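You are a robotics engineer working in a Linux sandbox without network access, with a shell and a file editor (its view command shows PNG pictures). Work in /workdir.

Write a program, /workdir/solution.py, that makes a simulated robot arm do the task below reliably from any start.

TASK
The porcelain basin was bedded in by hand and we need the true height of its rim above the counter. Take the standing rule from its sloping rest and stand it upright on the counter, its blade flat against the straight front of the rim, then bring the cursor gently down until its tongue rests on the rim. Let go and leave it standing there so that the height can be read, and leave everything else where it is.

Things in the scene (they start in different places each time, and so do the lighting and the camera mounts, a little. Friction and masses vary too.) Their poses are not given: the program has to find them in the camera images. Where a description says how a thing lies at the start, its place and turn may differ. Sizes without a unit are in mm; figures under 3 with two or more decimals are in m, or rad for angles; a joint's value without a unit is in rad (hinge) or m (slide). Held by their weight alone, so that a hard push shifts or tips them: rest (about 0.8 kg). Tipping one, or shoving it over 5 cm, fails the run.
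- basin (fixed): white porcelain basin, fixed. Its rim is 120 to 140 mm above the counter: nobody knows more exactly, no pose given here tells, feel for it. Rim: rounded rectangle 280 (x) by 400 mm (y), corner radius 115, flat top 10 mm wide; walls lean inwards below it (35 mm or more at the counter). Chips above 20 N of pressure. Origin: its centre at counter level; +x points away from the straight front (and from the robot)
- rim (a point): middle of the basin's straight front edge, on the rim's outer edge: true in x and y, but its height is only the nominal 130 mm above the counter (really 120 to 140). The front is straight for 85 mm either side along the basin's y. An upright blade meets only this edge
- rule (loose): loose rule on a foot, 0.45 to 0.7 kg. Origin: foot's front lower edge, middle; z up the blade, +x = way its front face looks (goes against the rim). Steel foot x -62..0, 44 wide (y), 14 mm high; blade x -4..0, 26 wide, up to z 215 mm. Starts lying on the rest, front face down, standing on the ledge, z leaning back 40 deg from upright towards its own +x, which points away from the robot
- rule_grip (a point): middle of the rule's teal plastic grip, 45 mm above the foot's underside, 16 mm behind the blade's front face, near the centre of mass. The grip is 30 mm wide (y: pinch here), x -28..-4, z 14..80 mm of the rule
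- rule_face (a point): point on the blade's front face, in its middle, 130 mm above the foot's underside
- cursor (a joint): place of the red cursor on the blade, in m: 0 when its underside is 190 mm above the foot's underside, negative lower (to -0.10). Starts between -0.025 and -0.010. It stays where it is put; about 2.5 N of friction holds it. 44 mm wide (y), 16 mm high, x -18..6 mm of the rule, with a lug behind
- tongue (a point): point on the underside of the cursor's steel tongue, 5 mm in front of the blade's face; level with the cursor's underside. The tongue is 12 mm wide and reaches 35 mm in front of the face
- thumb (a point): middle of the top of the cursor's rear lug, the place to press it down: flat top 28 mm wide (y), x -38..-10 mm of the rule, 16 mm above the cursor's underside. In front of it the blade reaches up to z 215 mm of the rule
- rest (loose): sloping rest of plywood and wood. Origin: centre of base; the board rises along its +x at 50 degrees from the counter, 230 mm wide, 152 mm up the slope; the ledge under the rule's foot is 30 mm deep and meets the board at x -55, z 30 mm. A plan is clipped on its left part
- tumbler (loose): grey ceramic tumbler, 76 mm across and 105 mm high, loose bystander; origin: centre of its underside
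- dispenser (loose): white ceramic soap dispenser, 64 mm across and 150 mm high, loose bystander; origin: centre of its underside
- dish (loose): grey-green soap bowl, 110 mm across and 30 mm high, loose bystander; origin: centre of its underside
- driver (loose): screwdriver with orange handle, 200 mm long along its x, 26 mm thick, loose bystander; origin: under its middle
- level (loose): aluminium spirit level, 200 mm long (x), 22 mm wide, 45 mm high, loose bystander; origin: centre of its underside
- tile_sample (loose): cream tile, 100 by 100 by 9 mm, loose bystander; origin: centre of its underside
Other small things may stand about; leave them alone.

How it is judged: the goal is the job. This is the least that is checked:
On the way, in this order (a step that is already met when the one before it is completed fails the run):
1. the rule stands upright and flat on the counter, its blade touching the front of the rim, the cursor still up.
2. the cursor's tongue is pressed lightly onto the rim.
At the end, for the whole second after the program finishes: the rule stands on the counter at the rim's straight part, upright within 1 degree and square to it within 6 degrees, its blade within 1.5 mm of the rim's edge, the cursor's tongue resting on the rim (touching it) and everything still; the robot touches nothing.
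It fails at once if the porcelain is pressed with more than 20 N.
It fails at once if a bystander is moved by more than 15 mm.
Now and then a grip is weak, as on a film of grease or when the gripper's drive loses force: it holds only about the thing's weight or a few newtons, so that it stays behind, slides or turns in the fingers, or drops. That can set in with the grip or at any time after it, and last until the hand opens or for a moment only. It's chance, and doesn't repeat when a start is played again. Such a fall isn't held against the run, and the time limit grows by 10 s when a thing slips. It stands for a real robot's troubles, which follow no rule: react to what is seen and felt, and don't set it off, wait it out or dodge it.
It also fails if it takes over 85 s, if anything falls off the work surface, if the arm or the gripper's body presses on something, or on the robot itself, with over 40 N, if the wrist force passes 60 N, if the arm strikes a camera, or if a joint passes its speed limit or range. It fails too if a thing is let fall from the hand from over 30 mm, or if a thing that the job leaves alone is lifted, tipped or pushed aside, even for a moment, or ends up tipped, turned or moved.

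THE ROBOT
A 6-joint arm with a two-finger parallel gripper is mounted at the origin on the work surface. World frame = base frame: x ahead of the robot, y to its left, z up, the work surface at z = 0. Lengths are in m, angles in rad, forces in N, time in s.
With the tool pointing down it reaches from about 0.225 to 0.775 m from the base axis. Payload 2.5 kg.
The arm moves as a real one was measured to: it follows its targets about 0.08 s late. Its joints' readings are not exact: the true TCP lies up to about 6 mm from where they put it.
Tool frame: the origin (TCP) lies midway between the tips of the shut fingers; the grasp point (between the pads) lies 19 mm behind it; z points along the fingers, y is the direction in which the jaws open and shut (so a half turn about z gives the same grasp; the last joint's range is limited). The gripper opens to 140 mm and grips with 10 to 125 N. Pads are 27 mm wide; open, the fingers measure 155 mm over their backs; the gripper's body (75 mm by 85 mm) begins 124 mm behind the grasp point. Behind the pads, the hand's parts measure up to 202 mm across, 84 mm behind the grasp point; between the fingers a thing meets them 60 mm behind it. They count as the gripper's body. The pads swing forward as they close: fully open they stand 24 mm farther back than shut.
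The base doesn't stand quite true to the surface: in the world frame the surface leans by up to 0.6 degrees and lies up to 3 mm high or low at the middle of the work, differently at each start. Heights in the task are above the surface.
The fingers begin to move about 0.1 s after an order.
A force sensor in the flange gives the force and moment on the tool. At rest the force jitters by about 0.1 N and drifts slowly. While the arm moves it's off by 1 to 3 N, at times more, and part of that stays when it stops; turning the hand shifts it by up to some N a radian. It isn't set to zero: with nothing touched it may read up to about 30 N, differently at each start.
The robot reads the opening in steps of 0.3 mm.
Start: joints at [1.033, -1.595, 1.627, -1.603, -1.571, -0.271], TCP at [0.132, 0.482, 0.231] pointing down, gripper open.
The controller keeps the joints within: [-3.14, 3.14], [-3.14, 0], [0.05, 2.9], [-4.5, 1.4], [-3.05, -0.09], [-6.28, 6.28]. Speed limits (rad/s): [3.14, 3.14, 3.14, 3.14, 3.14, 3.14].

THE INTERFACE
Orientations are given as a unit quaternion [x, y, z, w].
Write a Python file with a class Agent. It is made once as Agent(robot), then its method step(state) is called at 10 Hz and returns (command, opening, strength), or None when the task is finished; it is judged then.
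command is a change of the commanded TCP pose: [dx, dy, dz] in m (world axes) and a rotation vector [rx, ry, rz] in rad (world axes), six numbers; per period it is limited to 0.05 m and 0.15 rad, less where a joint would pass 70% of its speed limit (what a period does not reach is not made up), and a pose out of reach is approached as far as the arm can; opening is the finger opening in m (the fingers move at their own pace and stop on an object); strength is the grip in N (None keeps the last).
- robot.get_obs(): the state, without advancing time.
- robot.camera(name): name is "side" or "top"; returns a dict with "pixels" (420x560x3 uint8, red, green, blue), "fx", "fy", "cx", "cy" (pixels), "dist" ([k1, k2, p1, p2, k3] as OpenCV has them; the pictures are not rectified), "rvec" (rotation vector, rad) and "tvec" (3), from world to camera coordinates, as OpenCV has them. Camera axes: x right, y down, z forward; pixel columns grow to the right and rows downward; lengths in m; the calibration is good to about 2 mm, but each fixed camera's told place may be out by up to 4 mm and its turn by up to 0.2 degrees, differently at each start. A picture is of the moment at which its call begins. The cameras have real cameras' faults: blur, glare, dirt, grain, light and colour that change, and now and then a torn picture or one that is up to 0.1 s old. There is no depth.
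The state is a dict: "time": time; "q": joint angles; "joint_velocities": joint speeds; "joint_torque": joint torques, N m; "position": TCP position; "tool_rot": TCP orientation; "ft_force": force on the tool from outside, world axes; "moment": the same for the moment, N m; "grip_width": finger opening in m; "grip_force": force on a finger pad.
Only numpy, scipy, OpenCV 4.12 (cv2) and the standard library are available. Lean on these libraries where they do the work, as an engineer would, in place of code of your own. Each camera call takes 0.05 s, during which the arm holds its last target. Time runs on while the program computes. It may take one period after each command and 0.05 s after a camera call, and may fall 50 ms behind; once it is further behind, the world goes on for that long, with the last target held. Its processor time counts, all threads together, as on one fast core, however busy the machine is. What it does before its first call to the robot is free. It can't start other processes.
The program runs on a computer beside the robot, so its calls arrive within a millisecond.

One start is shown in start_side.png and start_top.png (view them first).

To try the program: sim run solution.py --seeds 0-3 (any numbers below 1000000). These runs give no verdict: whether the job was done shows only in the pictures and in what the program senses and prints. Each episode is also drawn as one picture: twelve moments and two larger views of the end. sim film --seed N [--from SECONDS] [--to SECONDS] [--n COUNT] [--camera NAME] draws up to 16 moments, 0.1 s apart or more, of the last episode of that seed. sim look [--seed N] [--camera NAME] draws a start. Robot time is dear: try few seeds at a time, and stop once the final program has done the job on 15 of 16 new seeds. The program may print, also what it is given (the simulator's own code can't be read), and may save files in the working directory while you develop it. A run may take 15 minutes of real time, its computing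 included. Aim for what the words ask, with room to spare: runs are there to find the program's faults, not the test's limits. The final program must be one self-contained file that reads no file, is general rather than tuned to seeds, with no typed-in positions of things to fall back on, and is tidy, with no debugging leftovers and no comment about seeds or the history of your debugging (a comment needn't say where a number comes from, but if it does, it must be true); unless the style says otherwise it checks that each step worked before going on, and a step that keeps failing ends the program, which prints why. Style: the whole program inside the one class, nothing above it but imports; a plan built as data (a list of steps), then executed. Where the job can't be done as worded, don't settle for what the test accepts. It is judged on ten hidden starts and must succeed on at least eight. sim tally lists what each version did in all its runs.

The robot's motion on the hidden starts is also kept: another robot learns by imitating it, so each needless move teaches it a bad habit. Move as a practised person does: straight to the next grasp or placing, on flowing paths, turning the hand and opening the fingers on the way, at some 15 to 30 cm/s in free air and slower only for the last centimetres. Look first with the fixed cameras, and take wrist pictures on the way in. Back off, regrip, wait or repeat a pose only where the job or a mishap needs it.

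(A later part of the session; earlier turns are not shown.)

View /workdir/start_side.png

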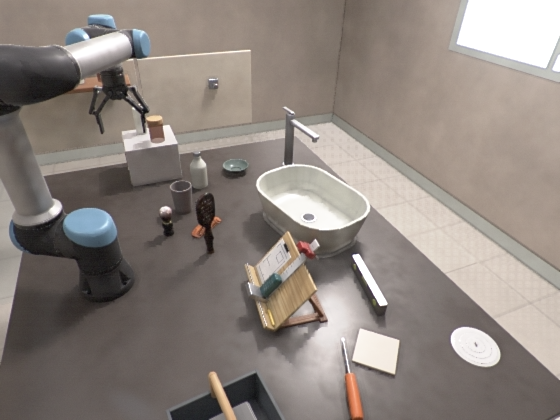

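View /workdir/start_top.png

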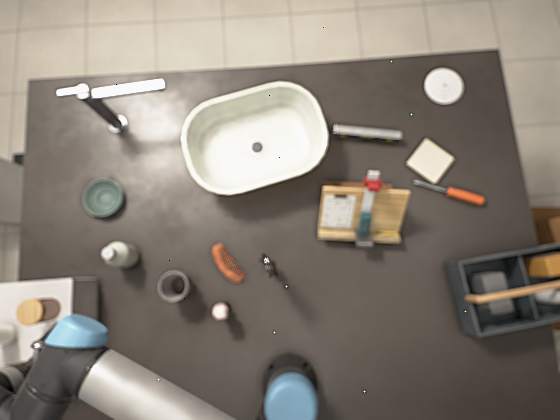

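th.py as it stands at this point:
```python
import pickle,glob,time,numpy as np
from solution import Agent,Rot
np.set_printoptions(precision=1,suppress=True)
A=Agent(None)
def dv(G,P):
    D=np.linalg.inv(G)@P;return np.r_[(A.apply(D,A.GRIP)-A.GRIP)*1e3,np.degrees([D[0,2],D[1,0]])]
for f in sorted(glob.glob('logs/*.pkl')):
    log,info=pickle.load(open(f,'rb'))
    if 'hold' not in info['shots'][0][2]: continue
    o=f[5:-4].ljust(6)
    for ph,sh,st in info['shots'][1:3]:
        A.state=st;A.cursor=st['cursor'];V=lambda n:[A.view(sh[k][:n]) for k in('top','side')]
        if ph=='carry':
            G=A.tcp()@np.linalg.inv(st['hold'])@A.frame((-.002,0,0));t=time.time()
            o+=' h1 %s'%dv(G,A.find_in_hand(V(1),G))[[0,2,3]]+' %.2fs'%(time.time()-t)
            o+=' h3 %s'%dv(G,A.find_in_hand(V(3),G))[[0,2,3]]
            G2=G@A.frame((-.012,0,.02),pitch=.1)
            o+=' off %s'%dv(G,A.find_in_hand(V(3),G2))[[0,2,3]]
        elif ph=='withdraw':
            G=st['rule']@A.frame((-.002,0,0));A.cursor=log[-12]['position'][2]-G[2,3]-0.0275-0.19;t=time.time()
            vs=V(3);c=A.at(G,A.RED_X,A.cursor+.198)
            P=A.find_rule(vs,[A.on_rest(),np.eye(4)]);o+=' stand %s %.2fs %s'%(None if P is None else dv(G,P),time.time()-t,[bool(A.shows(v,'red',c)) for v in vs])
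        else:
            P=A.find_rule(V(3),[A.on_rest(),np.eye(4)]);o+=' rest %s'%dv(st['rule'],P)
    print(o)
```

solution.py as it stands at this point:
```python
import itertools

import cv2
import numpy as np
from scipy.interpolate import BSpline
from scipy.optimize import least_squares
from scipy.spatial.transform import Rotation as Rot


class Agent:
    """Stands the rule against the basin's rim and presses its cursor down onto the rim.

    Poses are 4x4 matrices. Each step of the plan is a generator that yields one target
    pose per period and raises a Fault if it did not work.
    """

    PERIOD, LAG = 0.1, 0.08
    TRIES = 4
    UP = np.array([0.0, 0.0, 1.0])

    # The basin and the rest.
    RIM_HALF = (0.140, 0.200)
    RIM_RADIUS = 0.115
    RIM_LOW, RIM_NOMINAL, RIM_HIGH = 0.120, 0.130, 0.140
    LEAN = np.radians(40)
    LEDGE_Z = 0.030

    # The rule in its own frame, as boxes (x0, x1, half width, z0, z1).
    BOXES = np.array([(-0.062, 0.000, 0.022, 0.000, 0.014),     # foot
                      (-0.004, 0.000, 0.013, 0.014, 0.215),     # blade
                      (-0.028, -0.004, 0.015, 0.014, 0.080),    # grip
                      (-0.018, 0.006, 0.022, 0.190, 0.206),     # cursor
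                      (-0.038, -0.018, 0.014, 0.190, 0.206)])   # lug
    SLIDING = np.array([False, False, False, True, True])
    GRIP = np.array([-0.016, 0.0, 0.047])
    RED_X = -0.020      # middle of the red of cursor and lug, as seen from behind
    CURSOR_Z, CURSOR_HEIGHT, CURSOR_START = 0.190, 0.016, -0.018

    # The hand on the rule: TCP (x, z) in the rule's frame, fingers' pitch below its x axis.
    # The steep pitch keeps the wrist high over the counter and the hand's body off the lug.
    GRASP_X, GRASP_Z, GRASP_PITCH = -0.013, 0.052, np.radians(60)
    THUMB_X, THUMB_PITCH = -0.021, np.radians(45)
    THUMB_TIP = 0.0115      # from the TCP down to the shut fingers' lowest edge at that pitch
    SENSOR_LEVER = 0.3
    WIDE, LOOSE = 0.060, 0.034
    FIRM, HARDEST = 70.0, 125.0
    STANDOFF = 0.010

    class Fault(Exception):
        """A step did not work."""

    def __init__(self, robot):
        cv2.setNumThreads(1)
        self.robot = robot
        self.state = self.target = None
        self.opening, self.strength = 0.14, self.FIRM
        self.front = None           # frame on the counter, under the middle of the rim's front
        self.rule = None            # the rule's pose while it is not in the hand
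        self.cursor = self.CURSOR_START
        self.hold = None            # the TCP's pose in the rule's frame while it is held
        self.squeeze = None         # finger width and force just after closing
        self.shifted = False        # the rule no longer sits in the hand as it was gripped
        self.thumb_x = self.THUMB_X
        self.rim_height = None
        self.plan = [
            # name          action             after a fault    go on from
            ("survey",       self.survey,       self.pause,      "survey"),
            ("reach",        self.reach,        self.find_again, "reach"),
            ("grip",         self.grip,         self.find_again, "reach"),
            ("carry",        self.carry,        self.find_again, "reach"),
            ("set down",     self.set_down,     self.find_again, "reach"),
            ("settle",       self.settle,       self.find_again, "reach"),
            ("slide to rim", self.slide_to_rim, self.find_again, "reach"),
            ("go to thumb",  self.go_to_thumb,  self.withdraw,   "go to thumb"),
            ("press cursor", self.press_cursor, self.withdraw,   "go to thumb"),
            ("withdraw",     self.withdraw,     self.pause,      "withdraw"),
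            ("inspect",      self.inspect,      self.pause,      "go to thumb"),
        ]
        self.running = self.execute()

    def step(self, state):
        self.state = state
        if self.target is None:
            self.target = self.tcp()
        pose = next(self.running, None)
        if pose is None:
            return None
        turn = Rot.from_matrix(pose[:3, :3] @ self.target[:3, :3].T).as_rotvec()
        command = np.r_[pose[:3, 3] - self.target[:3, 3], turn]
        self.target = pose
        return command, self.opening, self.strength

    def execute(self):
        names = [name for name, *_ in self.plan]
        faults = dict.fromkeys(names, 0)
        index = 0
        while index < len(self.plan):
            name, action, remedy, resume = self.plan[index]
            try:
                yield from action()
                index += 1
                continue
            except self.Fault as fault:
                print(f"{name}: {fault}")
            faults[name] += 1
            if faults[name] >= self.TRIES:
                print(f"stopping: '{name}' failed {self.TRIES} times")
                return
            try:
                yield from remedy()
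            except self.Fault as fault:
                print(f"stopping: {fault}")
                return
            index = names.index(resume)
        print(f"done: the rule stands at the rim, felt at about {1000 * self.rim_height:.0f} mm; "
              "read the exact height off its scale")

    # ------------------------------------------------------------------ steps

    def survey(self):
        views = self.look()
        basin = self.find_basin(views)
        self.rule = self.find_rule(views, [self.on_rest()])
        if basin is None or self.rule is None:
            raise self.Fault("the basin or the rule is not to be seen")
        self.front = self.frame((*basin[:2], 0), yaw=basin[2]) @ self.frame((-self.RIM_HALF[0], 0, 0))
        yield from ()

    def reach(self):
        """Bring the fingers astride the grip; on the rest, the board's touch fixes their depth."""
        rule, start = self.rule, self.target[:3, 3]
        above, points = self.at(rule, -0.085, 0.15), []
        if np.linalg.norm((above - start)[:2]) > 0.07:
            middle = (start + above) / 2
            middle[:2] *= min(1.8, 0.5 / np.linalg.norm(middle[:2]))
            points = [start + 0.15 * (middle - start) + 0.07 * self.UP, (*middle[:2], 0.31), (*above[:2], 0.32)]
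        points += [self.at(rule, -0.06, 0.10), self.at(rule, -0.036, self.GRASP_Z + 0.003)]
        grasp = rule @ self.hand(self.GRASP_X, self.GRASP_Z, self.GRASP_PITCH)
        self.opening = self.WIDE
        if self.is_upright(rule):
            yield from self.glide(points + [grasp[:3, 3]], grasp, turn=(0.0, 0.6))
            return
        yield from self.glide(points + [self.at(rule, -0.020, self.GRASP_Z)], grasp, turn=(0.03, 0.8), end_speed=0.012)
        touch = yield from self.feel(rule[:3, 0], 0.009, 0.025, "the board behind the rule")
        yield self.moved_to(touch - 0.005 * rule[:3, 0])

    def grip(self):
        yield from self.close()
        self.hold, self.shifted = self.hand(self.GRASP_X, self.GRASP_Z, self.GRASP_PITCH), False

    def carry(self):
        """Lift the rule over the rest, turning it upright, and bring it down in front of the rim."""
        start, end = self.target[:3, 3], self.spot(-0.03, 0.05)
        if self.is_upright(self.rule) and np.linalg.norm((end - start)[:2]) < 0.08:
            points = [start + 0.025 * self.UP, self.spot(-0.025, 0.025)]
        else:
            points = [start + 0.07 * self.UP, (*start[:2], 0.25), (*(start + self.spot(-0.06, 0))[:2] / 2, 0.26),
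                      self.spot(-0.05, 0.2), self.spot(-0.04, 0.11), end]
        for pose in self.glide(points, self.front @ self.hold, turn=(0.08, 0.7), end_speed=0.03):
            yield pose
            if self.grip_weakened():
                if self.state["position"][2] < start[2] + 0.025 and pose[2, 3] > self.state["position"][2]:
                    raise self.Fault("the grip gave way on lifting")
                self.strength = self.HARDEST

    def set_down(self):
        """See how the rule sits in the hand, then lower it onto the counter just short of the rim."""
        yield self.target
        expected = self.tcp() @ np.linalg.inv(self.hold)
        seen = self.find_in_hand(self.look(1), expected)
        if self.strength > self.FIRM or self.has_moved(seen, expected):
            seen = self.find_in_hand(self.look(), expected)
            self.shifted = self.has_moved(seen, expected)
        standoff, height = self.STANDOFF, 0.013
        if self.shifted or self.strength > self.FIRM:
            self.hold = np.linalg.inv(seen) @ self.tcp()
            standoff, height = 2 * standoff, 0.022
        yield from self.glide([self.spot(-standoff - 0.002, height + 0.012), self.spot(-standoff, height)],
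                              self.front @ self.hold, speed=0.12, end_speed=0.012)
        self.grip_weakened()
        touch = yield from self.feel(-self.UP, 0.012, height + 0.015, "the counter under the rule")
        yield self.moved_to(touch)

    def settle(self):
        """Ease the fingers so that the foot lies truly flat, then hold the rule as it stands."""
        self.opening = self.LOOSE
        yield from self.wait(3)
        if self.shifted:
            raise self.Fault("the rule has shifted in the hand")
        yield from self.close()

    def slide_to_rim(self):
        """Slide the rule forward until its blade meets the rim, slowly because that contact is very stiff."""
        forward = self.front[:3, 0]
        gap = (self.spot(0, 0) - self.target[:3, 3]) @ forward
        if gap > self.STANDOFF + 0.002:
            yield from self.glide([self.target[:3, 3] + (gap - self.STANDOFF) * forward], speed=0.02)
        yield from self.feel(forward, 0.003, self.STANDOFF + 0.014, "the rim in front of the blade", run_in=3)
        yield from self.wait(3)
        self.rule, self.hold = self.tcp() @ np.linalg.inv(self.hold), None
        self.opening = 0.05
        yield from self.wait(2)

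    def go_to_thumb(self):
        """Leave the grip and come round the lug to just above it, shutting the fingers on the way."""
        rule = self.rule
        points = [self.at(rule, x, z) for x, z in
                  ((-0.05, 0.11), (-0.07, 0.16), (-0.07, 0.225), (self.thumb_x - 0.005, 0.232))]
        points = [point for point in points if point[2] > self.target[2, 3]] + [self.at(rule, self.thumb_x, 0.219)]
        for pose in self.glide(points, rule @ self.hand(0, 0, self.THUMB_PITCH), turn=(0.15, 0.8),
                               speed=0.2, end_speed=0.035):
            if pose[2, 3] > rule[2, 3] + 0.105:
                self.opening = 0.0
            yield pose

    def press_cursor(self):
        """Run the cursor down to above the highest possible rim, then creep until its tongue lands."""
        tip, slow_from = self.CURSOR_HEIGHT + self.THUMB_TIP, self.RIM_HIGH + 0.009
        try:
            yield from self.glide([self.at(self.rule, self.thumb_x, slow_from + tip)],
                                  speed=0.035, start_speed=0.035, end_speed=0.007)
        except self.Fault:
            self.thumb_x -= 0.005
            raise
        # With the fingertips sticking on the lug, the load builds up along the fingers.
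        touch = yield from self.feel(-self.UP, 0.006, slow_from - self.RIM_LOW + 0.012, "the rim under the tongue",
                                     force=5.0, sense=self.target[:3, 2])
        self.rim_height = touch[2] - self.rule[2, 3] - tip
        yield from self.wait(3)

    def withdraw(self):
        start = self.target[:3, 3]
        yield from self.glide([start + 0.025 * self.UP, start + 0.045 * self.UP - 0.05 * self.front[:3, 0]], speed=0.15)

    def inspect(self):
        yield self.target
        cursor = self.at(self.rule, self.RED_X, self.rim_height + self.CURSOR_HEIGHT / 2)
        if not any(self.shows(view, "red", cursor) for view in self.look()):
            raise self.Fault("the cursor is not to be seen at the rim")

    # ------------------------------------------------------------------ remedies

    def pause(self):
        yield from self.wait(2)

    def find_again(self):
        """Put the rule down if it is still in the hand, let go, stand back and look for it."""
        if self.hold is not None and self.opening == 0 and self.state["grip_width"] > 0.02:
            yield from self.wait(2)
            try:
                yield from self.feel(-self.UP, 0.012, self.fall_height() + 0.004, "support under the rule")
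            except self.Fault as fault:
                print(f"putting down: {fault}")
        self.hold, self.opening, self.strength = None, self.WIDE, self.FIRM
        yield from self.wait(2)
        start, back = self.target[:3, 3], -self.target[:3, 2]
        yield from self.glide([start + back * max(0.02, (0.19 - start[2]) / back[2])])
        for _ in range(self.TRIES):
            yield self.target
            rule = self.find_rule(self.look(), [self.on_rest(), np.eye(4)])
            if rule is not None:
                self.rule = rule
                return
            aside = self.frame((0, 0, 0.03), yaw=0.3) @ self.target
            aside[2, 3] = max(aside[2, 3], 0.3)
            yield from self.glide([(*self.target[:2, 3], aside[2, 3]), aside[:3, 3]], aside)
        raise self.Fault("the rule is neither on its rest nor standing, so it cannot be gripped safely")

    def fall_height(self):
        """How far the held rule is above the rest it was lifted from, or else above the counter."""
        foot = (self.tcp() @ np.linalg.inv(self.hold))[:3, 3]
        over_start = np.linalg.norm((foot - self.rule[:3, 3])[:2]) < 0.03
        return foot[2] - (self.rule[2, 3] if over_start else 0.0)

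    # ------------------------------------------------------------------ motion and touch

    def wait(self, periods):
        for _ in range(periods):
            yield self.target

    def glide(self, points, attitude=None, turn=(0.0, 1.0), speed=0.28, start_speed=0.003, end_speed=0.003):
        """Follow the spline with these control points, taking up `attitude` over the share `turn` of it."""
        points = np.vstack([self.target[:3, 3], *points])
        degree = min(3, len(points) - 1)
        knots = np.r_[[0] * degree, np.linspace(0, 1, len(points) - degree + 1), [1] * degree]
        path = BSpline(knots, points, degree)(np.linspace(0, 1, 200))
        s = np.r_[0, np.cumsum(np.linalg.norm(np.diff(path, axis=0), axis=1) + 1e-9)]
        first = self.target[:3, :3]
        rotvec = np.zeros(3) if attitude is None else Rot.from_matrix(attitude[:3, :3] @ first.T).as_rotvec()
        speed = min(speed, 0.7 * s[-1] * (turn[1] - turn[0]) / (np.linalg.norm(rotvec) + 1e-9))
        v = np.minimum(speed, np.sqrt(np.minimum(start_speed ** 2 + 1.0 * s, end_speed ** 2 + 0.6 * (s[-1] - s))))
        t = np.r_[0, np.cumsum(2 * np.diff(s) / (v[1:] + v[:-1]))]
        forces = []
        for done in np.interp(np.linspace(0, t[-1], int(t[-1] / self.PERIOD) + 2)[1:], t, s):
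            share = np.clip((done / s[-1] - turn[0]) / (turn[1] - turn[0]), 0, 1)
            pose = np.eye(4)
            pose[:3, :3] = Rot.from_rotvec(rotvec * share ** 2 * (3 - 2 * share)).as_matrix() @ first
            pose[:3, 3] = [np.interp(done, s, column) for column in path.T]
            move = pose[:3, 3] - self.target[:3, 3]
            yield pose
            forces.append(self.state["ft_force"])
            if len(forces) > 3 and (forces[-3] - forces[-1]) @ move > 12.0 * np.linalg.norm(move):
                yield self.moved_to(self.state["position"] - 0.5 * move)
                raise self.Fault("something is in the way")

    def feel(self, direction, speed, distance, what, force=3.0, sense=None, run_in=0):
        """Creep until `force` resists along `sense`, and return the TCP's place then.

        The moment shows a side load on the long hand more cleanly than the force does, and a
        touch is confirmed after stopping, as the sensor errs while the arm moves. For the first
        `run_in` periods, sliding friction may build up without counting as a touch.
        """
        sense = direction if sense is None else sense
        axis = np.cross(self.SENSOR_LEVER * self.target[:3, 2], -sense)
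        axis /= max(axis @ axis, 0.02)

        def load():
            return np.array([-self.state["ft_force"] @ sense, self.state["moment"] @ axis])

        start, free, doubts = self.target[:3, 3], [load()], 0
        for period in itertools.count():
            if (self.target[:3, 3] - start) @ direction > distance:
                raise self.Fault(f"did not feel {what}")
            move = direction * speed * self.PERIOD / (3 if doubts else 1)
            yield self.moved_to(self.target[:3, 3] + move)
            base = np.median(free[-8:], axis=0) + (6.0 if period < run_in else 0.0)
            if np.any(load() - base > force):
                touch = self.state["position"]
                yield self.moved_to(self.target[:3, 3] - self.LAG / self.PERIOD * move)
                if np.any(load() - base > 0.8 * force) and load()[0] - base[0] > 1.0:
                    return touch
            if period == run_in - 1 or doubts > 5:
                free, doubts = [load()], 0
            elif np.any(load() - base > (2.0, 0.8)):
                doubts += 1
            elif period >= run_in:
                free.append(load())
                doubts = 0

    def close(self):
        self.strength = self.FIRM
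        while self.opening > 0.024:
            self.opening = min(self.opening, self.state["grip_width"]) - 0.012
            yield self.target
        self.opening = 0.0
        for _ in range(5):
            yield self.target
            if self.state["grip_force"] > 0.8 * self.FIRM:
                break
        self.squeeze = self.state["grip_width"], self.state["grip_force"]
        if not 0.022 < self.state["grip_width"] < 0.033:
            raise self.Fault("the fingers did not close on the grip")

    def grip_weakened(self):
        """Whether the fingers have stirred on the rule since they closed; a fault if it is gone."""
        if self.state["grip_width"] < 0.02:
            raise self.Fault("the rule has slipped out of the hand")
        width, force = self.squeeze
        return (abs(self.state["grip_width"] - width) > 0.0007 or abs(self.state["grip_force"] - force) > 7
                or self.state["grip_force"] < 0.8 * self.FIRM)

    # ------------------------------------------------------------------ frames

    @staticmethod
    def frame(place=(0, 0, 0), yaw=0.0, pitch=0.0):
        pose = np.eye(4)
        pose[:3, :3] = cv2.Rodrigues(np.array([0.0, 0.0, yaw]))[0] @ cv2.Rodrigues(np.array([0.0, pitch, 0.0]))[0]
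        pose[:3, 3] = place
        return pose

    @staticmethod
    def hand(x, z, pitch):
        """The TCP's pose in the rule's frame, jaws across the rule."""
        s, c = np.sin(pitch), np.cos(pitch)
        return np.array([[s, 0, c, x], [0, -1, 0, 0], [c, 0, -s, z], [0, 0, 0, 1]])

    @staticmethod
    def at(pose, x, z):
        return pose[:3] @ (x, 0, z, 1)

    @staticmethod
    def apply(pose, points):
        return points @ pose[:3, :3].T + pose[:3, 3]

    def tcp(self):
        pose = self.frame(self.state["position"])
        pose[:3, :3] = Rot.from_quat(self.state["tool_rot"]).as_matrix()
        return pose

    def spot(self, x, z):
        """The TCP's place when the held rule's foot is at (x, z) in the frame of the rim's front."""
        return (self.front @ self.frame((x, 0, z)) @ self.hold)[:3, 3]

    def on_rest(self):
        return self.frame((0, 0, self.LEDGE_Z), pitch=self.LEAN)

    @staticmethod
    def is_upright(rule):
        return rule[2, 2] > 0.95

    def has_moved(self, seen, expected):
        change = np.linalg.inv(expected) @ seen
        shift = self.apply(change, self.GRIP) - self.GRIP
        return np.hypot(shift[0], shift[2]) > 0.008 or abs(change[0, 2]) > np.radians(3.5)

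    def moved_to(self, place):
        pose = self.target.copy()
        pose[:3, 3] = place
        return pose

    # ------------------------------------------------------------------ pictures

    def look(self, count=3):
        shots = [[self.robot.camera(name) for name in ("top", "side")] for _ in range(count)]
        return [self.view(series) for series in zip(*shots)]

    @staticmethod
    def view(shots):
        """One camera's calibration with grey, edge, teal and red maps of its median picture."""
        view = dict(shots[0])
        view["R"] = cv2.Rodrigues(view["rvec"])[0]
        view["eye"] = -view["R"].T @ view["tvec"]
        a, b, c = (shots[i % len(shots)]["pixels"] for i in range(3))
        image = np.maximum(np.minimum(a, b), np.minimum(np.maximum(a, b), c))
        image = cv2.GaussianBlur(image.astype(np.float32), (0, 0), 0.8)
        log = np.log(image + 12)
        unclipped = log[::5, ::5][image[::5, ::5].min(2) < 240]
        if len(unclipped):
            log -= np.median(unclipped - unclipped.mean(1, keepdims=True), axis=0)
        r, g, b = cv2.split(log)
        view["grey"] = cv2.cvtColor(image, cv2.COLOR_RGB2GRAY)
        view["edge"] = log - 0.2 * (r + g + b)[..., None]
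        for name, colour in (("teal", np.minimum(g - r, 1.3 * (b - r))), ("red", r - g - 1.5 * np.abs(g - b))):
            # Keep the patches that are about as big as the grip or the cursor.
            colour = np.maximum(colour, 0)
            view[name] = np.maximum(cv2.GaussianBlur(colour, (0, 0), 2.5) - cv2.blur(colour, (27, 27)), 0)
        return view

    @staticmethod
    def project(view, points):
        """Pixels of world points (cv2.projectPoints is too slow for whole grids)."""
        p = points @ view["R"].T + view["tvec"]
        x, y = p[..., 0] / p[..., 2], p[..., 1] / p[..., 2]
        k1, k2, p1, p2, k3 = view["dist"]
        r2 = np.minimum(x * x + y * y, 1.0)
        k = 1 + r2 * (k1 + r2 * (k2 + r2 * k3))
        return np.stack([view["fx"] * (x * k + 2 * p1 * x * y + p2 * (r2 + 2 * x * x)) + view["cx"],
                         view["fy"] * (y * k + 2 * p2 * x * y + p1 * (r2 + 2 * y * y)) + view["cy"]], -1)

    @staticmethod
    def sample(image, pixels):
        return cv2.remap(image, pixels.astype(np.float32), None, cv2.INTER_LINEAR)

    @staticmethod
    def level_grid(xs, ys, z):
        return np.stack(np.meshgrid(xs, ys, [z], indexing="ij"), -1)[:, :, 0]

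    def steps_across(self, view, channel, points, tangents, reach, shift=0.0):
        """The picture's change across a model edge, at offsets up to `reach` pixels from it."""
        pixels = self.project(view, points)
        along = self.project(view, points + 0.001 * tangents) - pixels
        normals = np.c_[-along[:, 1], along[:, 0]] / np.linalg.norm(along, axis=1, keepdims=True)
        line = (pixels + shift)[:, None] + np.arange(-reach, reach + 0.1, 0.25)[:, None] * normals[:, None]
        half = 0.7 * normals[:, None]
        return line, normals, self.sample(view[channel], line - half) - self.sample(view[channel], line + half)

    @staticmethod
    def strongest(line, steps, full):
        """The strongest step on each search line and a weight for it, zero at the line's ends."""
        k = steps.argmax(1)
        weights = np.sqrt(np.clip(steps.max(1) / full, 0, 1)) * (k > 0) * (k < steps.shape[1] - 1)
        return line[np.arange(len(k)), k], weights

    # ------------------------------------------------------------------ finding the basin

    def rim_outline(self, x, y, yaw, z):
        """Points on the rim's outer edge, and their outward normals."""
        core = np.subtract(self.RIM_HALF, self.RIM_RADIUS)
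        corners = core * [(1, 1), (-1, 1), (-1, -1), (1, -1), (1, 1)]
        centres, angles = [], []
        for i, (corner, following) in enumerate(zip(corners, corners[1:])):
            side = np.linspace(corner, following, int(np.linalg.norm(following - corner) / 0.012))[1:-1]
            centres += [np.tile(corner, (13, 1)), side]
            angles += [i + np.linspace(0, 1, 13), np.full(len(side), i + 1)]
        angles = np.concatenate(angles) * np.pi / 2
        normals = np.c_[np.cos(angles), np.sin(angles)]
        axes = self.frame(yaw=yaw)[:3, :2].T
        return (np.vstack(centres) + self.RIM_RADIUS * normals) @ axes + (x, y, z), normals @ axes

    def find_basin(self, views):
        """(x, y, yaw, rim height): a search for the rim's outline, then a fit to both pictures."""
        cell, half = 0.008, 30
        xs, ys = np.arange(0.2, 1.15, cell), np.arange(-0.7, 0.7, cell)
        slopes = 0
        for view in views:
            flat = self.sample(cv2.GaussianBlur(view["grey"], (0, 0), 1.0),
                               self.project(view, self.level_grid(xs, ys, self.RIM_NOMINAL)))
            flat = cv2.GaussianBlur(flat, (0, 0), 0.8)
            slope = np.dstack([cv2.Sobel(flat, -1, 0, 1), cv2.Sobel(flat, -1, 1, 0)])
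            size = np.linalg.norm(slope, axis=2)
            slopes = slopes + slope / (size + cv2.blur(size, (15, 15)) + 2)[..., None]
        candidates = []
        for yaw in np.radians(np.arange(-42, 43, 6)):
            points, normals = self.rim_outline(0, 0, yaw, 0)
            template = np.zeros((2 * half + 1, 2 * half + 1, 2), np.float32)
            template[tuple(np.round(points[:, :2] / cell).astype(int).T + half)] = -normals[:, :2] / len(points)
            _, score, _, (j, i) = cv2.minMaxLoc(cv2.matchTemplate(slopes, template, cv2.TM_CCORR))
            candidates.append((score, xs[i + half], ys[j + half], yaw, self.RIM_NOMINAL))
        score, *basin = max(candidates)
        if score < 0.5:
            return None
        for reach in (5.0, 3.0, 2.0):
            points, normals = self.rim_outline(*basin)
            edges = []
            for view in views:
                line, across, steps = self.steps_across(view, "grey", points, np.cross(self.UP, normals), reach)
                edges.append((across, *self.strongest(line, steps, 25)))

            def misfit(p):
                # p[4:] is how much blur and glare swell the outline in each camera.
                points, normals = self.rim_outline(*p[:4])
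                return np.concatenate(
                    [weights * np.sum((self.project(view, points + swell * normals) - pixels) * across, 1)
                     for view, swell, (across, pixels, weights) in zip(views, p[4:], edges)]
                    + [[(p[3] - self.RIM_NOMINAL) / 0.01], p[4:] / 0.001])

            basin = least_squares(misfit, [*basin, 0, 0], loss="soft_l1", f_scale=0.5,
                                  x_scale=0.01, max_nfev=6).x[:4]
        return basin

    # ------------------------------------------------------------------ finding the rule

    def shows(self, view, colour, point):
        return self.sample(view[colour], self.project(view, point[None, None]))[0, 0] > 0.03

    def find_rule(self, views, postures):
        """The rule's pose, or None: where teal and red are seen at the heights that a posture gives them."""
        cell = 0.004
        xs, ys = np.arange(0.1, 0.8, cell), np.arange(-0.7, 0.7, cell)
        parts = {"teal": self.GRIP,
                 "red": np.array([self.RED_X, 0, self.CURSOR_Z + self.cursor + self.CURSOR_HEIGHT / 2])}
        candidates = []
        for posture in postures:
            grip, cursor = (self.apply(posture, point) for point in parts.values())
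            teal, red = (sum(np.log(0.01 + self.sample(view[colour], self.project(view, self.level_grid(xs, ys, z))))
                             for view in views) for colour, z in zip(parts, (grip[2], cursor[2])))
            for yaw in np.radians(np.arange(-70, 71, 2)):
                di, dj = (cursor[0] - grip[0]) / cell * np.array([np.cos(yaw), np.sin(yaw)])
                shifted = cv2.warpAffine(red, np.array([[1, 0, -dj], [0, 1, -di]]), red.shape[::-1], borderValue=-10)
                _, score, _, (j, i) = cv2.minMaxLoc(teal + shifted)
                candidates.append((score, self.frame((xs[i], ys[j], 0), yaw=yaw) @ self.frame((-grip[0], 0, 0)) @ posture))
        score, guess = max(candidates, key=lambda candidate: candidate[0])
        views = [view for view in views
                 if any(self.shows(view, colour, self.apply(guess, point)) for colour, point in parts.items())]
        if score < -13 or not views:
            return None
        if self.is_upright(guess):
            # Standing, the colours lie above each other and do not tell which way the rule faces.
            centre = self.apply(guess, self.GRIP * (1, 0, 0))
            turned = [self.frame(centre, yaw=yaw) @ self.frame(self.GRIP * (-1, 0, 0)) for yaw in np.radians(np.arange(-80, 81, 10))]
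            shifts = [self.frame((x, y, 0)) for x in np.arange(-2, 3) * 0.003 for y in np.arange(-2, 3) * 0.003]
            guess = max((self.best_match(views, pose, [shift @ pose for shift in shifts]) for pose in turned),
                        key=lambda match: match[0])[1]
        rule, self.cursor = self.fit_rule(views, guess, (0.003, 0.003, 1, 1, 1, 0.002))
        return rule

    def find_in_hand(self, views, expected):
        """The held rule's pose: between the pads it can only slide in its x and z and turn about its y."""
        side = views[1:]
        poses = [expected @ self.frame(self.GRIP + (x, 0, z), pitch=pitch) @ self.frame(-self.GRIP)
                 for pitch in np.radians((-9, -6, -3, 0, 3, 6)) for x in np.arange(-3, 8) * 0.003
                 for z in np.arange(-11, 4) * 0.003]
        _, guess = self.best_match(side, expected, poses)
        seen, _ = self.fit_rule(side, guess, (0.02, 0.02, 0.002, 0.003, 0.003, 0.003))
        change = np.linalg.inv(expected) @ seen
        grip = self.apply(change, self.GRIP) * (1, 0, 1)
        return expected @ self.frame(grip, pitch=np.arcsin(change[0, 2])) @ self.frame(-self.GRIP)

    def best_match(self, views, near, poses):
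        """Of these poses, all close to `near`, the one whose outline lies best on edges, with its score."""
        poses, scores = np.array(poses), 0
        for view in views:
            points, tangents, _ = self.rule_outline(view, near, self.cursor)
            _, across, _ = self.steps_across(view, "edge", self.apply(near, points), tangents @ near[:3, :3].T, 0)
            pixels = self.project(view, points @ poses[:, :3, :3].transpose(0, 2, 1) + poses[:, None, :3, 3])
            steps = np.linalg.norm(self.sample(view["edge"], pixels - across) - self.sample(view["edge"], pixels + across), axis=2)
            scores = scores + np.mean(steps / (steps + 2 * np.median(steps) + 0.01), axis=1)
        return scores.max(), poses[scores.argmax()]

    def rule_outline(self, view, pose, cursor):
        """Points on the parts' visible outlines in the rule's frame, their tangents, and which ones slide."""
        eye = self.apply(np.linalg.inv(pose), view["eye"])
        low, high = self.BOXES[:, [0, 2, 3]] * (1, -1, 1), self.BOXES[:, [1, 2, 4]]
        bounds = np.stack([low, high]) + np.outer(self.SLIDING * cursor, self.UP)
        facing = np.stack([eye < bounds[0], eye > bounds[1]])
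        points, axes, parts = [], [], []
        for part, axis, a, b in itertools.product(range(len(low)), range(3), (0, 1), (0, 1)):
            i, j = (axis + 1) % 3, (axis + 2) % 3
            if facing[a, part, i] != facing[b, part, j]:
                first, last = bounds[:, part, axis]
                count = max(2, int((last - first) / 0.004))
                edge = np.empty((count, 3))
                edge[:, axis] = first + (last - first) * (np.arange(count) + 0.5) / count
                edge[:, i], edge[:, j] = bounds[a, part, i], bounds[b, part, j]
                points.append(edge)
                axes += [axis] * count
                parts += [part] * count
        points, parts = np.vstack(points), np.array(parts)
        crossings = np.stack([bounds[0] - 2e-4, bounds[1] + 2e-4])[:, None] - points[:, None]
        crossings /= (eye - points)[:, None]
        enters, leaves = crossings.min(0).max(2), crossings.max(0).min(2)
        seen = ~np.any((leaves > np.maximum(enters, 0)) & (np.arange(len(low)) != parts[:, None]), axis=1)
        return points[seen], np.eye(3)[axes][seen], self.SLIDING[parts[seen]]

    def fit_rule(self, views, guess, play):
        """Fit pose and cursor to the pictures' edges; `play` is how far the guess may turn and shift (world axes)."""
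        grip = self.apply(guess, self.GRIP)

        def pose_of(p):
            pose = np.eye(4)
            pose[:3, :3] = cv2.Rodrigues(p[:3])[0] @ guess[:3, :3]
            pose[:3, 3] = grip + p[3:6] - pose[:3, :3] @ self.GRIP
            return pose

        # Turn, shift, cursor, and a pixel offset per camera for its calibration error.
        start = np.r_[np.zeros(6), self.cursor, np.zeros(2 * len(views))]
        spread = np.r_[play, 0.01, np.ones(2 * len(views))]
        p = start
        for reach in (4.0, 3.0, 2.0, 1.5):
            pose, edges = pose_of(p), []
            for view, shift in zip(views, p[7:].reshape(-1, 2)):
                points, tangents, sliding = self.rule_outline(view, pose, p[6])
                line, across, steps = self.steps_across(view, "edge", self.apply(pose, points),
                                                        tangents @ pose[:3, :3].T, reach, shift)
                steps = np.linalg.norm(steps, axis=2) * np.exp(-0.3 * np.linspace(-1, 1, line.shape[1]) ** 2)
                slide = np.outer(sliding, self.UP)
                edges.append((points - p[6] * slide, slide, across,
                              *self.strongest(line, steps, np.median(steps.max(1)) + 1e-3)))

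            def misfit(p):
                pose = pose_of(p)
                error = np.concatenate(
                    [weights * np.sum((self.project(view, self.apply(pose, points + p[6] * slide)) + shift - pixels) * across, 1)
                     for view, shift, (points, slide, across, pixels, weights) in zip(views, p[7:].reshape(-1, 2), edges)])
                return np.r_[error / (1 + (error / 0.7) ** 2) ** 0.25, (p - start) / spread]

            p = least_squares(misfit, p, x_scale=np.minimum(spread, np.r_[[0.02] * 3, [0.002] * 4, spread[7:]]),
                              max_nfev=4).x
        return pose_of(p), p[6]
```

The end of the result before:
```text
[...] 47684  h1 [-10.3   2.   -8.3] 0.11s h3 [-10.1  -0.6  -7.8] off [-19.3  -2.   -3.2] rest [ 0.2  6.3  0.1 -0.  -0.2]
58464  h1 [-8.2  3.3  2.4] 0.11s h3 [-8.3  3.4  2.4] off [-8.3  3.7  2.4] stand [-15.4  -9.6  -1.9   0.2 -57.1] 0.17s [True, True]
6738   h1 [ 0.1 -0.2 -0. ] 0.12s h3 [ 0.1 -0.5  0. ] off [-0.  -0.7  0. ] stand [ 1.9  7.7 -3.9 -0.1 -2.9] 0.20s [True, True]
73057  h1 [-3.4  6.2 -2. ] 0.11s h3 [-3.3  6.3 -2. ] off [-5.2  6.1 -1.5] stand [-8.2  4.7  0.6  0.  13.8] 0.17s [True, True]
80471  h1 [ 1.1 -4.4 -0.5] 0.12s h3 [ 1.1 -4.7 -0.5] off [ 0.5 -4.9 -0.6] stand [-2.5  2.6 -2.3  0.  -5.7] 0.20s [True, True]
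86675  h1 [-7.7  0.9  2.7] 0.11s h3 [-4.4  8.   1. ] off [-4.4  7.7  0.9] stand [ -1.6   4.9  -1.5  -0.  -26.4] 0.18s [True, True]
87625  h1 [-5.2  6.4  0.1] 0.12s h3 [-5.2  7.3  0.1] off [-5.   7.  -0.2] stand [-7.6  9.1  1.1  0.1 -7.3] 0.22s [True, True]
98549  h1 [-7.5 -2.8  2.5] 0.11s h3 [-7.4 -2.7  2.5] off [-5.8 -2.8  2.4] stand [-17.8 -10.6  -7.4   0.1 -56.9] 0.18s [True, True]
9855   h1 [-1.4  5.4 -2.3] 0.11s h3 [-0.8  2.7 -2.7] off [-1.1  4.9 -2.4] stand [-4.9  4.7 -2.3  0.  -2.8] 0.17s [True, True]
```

```bash
cd /workdir; cat > p3.py <<'E'
s=open('solution.py').read()
a=s.index('    def find_rule'); b=s.index('    def rule_outline')
s=s[:a]+'''    def find_rule(self, views, standing_yaw=None):
        """The rule's pose, or None: where teal and red are seen at the heights its posture gives them.

        It is sought on its rest and, given the way it last faced, standing on the counter.
        """
        cell = 0.004
        xs, ys = np.arange(0.1, 0.8, cell), np.arange(-0.7, 0.7, cell)
        parts = {"teal": self.GRIP,
                 "red": np.array([self.RED_X, 0, self.CURSOR_Z + self.cursor + self.CURSOR_HEIGHT / 2])}
        postures = [(self.frame((0, 0, self.LEDGE_Z), pitch=self.LEAN), np.radians(np.arange(-70, 71, 2)))]
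        if standing_yaw is not None:
            postures.append((np.eye(4), [standing_yaw]))
        candidates = []
        for posture, yaws in postures:
            grip, cursor = (self.apply(posture, point) for point in parts.values())
            teal = self.evidence(views, "teal", self.level_grid(xs, ys, grip[2]))
            red = self.evidence(views, "red", self.level_grid(xs, ys, cursor[2]))
            for yaw in yaws:
                di, dj = (cursor[0] - grip[0]) / cell * np.array([np.cos(yaw), np.sin(yaw)])
                shifted = cv2.warpAffine(red, np.array([[1, 0, -dj], [0, 1, -di]]), red.shape[::-1], borderValue=-10)
                _, score, _, (j, i) = cv2.minMaxLoc(teal + shifted)
                place = self.frame((xs[i], ys[j], 0), yaw=yaw) @ self.frame((-grip[0], 0, 0))
                candidates.append((score, place @ posture))
        score, guess = max(candidates, key=lambda candidate: candidate[0])
        views = [view for view in views
                 if any(self.shows(view, colour, self.apply(guess, point)) for colour, point in parts.items())]
        if score < -13 or not views:
            return None
        steps = np.arange(-5, 6) * 0.003
        yaw_play = 1.0
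        if self.is_upright(guess):
            guess, yaw_play = self.best_match(views, guess, steps, steps, [0], [0]), 0.02
        rule, self.cursor = self.fit_rule(views, guess, (0.003, 0.003, yaw_play, 1, 1, 0.002))
        return rule

    def find_in_hand(self, views, expected):
        """The held rule's pose: between the pads it can only slide in its x and z and turn about its y."""
        guess = self.best_match(views, expected, np.arange(-3, 8) * 0.003, [0], np.arange(-11, 4) * 0.003,
                                np.radians((-9, -6, -3, 0, 3, 6)))
        seen, _ = self.fit_rule(views, guess, (0.01, 0.02, 0.002, 0.004, 0.004, 0.004))
        change = np.linalg.inv(expected) @ seen
        grip = self.apply(change, self.GRIP) * (1, 0, 1)
        return expected @ self.frame(grip, pitch=np.arcsin(change[0, 2])) @ self.frame(-self.GRIP)

    def best_match(self, views, near, xs, ys, zs, pitches):
        """Shift `near` and pitch it about the grip; return the pose whose outline lies best on edges."""
        shifts = np.array(list(itertools.product(xs, ys, zs)))
        poses = np.repeat([self.frame(self.GRIP, pitch=pitch) @ self.frame(-self.GRIP) for pitch in pitches],
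                          len(shifts), axis=0)
        poses[:, :3, 3] += np.tile(shifts, (len(pitches), 1))
        poses, scores = near @ poses, 0
        for view in views:
            points, tangents, _ = (part[::2] for part in self.rule_outline(view, near, self.cursor))
            _, across, _ = self.steps_across(view, "edge", self.apply(near, points), tangents @ near[:3, :3].T, 0)
            pixels = self.project(view, points @ poses[:, :3, :3].transpose(0, 2, 1) + poses[:, None, :3, 3])
            steps = self.sample(view["edge"], pixels - across) - self.sample(view["edge"], pixels + across)
            steps = np.linalg.norm(steps, axis=2)
            scores = scores + np.mean(steps / (steps + 2 * np.median(steps) + 0.01), axis=1)
        cursors = poses[:, :3] @ (self.RED_X, 0, self.CURSOR_Z + self.cursor + self.CURSOR_HEIGHT / 2, 1)
        return poses[np.argmax(scores + 0.03 * self.evidence(views, "red", cursors[None])[0])]

'''+s[b:]
s=s.replace('''    def shows(''','''    def evidence(self, views, colour, points):
        return sum(np.log(0.01 + self.sample(view[colour], self.project(view, points))) for view in views)

    def shows(''')
s=s.replace("self.find_rule(views, [self.on_rest()])","self.find_rule(views)").replace("self.find_rule(self.look(), [self.on_rest(), np.eye(4)])","self.find_rule(self.look(), yaw)")
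s=s.replace('''        start, back = self.target[:3, 3], -self.target[:3, 2]
''','''        start, back = self.target[:3, 3], -self.target[:3, 2]
        yaw = np.arctan2(self.target[0, 1], -self.target[1, 1])
''')
s=s.replace('''    def on_rest(self):
        return self.frame((0, 0, self.LEDGE_Z), pitch=self.LEAN)

''','')
s=s.replace("> 0.008 or abs(change[0, 2]) > np.radians(3.5)","> 0.009 or abs(change[0, 2]) > np.radians(4)")
open('solution.py','w').write(s)
E
python3 p3.py; sed -i 's/\[A.on_rest(),np.eye(4)\]/np.arctan2(G[1,0],G[0,0])/' th.py; OMP_NUM_THREADS=1 python3 th.py
```

```text
2356   h1 [16.9  4.  -7.9] 0.15s h3 [16.8  4.1 -7.5] off [-1.3  1.7 -0. ] stand [-5.8  2.1 -1.  -0.  -0.2] 0.17s [True, True]
24163  h1 [ 0.4 -2.7  0.8] 0.14s h3 [ 0.4 -2.5  1. ] off [ 1.4 -3.1  0.8] stand [ 1.6  7.8  1.   0.  -0. ] 0.18s [True, True]
32696  h1 [-6.3 -0.2  0.3] 0.12s h3 [-4.5 -0.   0.1] off [-4.6  1.4  0.1] stand [ 1.1 13.5 -0.4  0.1 -0.3] 0.13s [False, True]
36782  h1 [ 2.6 -2.7 -1.3] 0.13s h3 [ 2.9 -2.8 -1.3] off [ 2.5 -5.  -0.9] stand [-2.4  2.8 -2.5 -0.  -1.5] 0.16s [True, True]
37161  h1 [-2.9  0.9  1. ] 0.14s h3 [-1.9  1.7  0.8] off [-2.3  1.1  1. ] stand [ 0.3  2.9 -2.4  0.  -0. ] 0.16s [True, True]
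4326   h1 [ 2.5 -5.  -1.5] 0.13s h3 [ 2.9 -5.  -1.4] off [ 2.6 -5.4 -1.4]
45578  h1 [-2.1 -0.9  1. ] 0.12s h3 [-2.3 -0.9  1. ] off [-5.5 -2.4  2.2] stand [ 0.4  4.7 -2.5  0.2 -0.2] 0.15s [True, True]
47684  h1 [-12.1 -33.5  -7.3] 0.14s h3 [-13.5 -34.   -7.8] off [-19.2  -3.3  -4.8] rest [ 0.2  6.3  0.1 -0.  -0.2]
58464  h1 [-5.1  4.   1.3] 0.09s h3 [-5.5  4.   1.5] off [-8.7  4.7  2.3] stand [-3.1  1.1 -1.2  0.1 -1.5] 0.18s [True, True]
6738   h1 [-1.  -2.4 -0.1] 0.13s h3 [-1.6 -2.8 -0.2] off [-1.8 -1.2 -0.2] stand [ 2.1  7.5 -3.7 -0.1 -0.8] 0.17s [True, True]
73057  h1 [-5.7  5.4 -1.4] 0.13s h3 [-5.7  5.4 -1.4] off [-4.3  3.2 -1.2] stand [-4.5  8.3 -0.1 -0.1  0.2] 0.18s [True, True]
80471  h1 [ 3.2 -2.4 -2. ] 0.13s h3 [ 0.5 -3.3 -0.4] off [ 1.4 -6.4 -0.6] stand [-0.6  3.7 -1.8  0.  -1. ] 0.16s [True, True]
86675  h1 [-4.9  5.3  1.6] 0.11s h3 [-7.1  1.2  2.6] off [-5.3  5.4  1.7] stand [-2.1  2.1 -0.6 -0.  -2. ] 0.19s [True, True]
87625  h1 [-4.6  5.7 -0.3] 0.12s h3 [-4.   6.2 -0.2] off [-3.9  6.1 -0.2] stand [ 1.1  7.8  1.4  0.1 -0.5] 0.17s [True, True]
98549  h1 [-7.9 -2.1  2.3] 0.13s h3 [-8.  -2.5  2.7] off [-8.5 -2.2  2.6] stand [-3.1  3.7 -6.4  0.  -0. ] 0.17s [True, True]
9855   h1 [-1.7  3.2 -2. ] 0.13s h3 [-1.3  1.8 -2.1] off [-1.4  2.9 -2.1] stand [-4.4  4.7 -2.3  0.  -0.9] 0.12s [True, True]
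```

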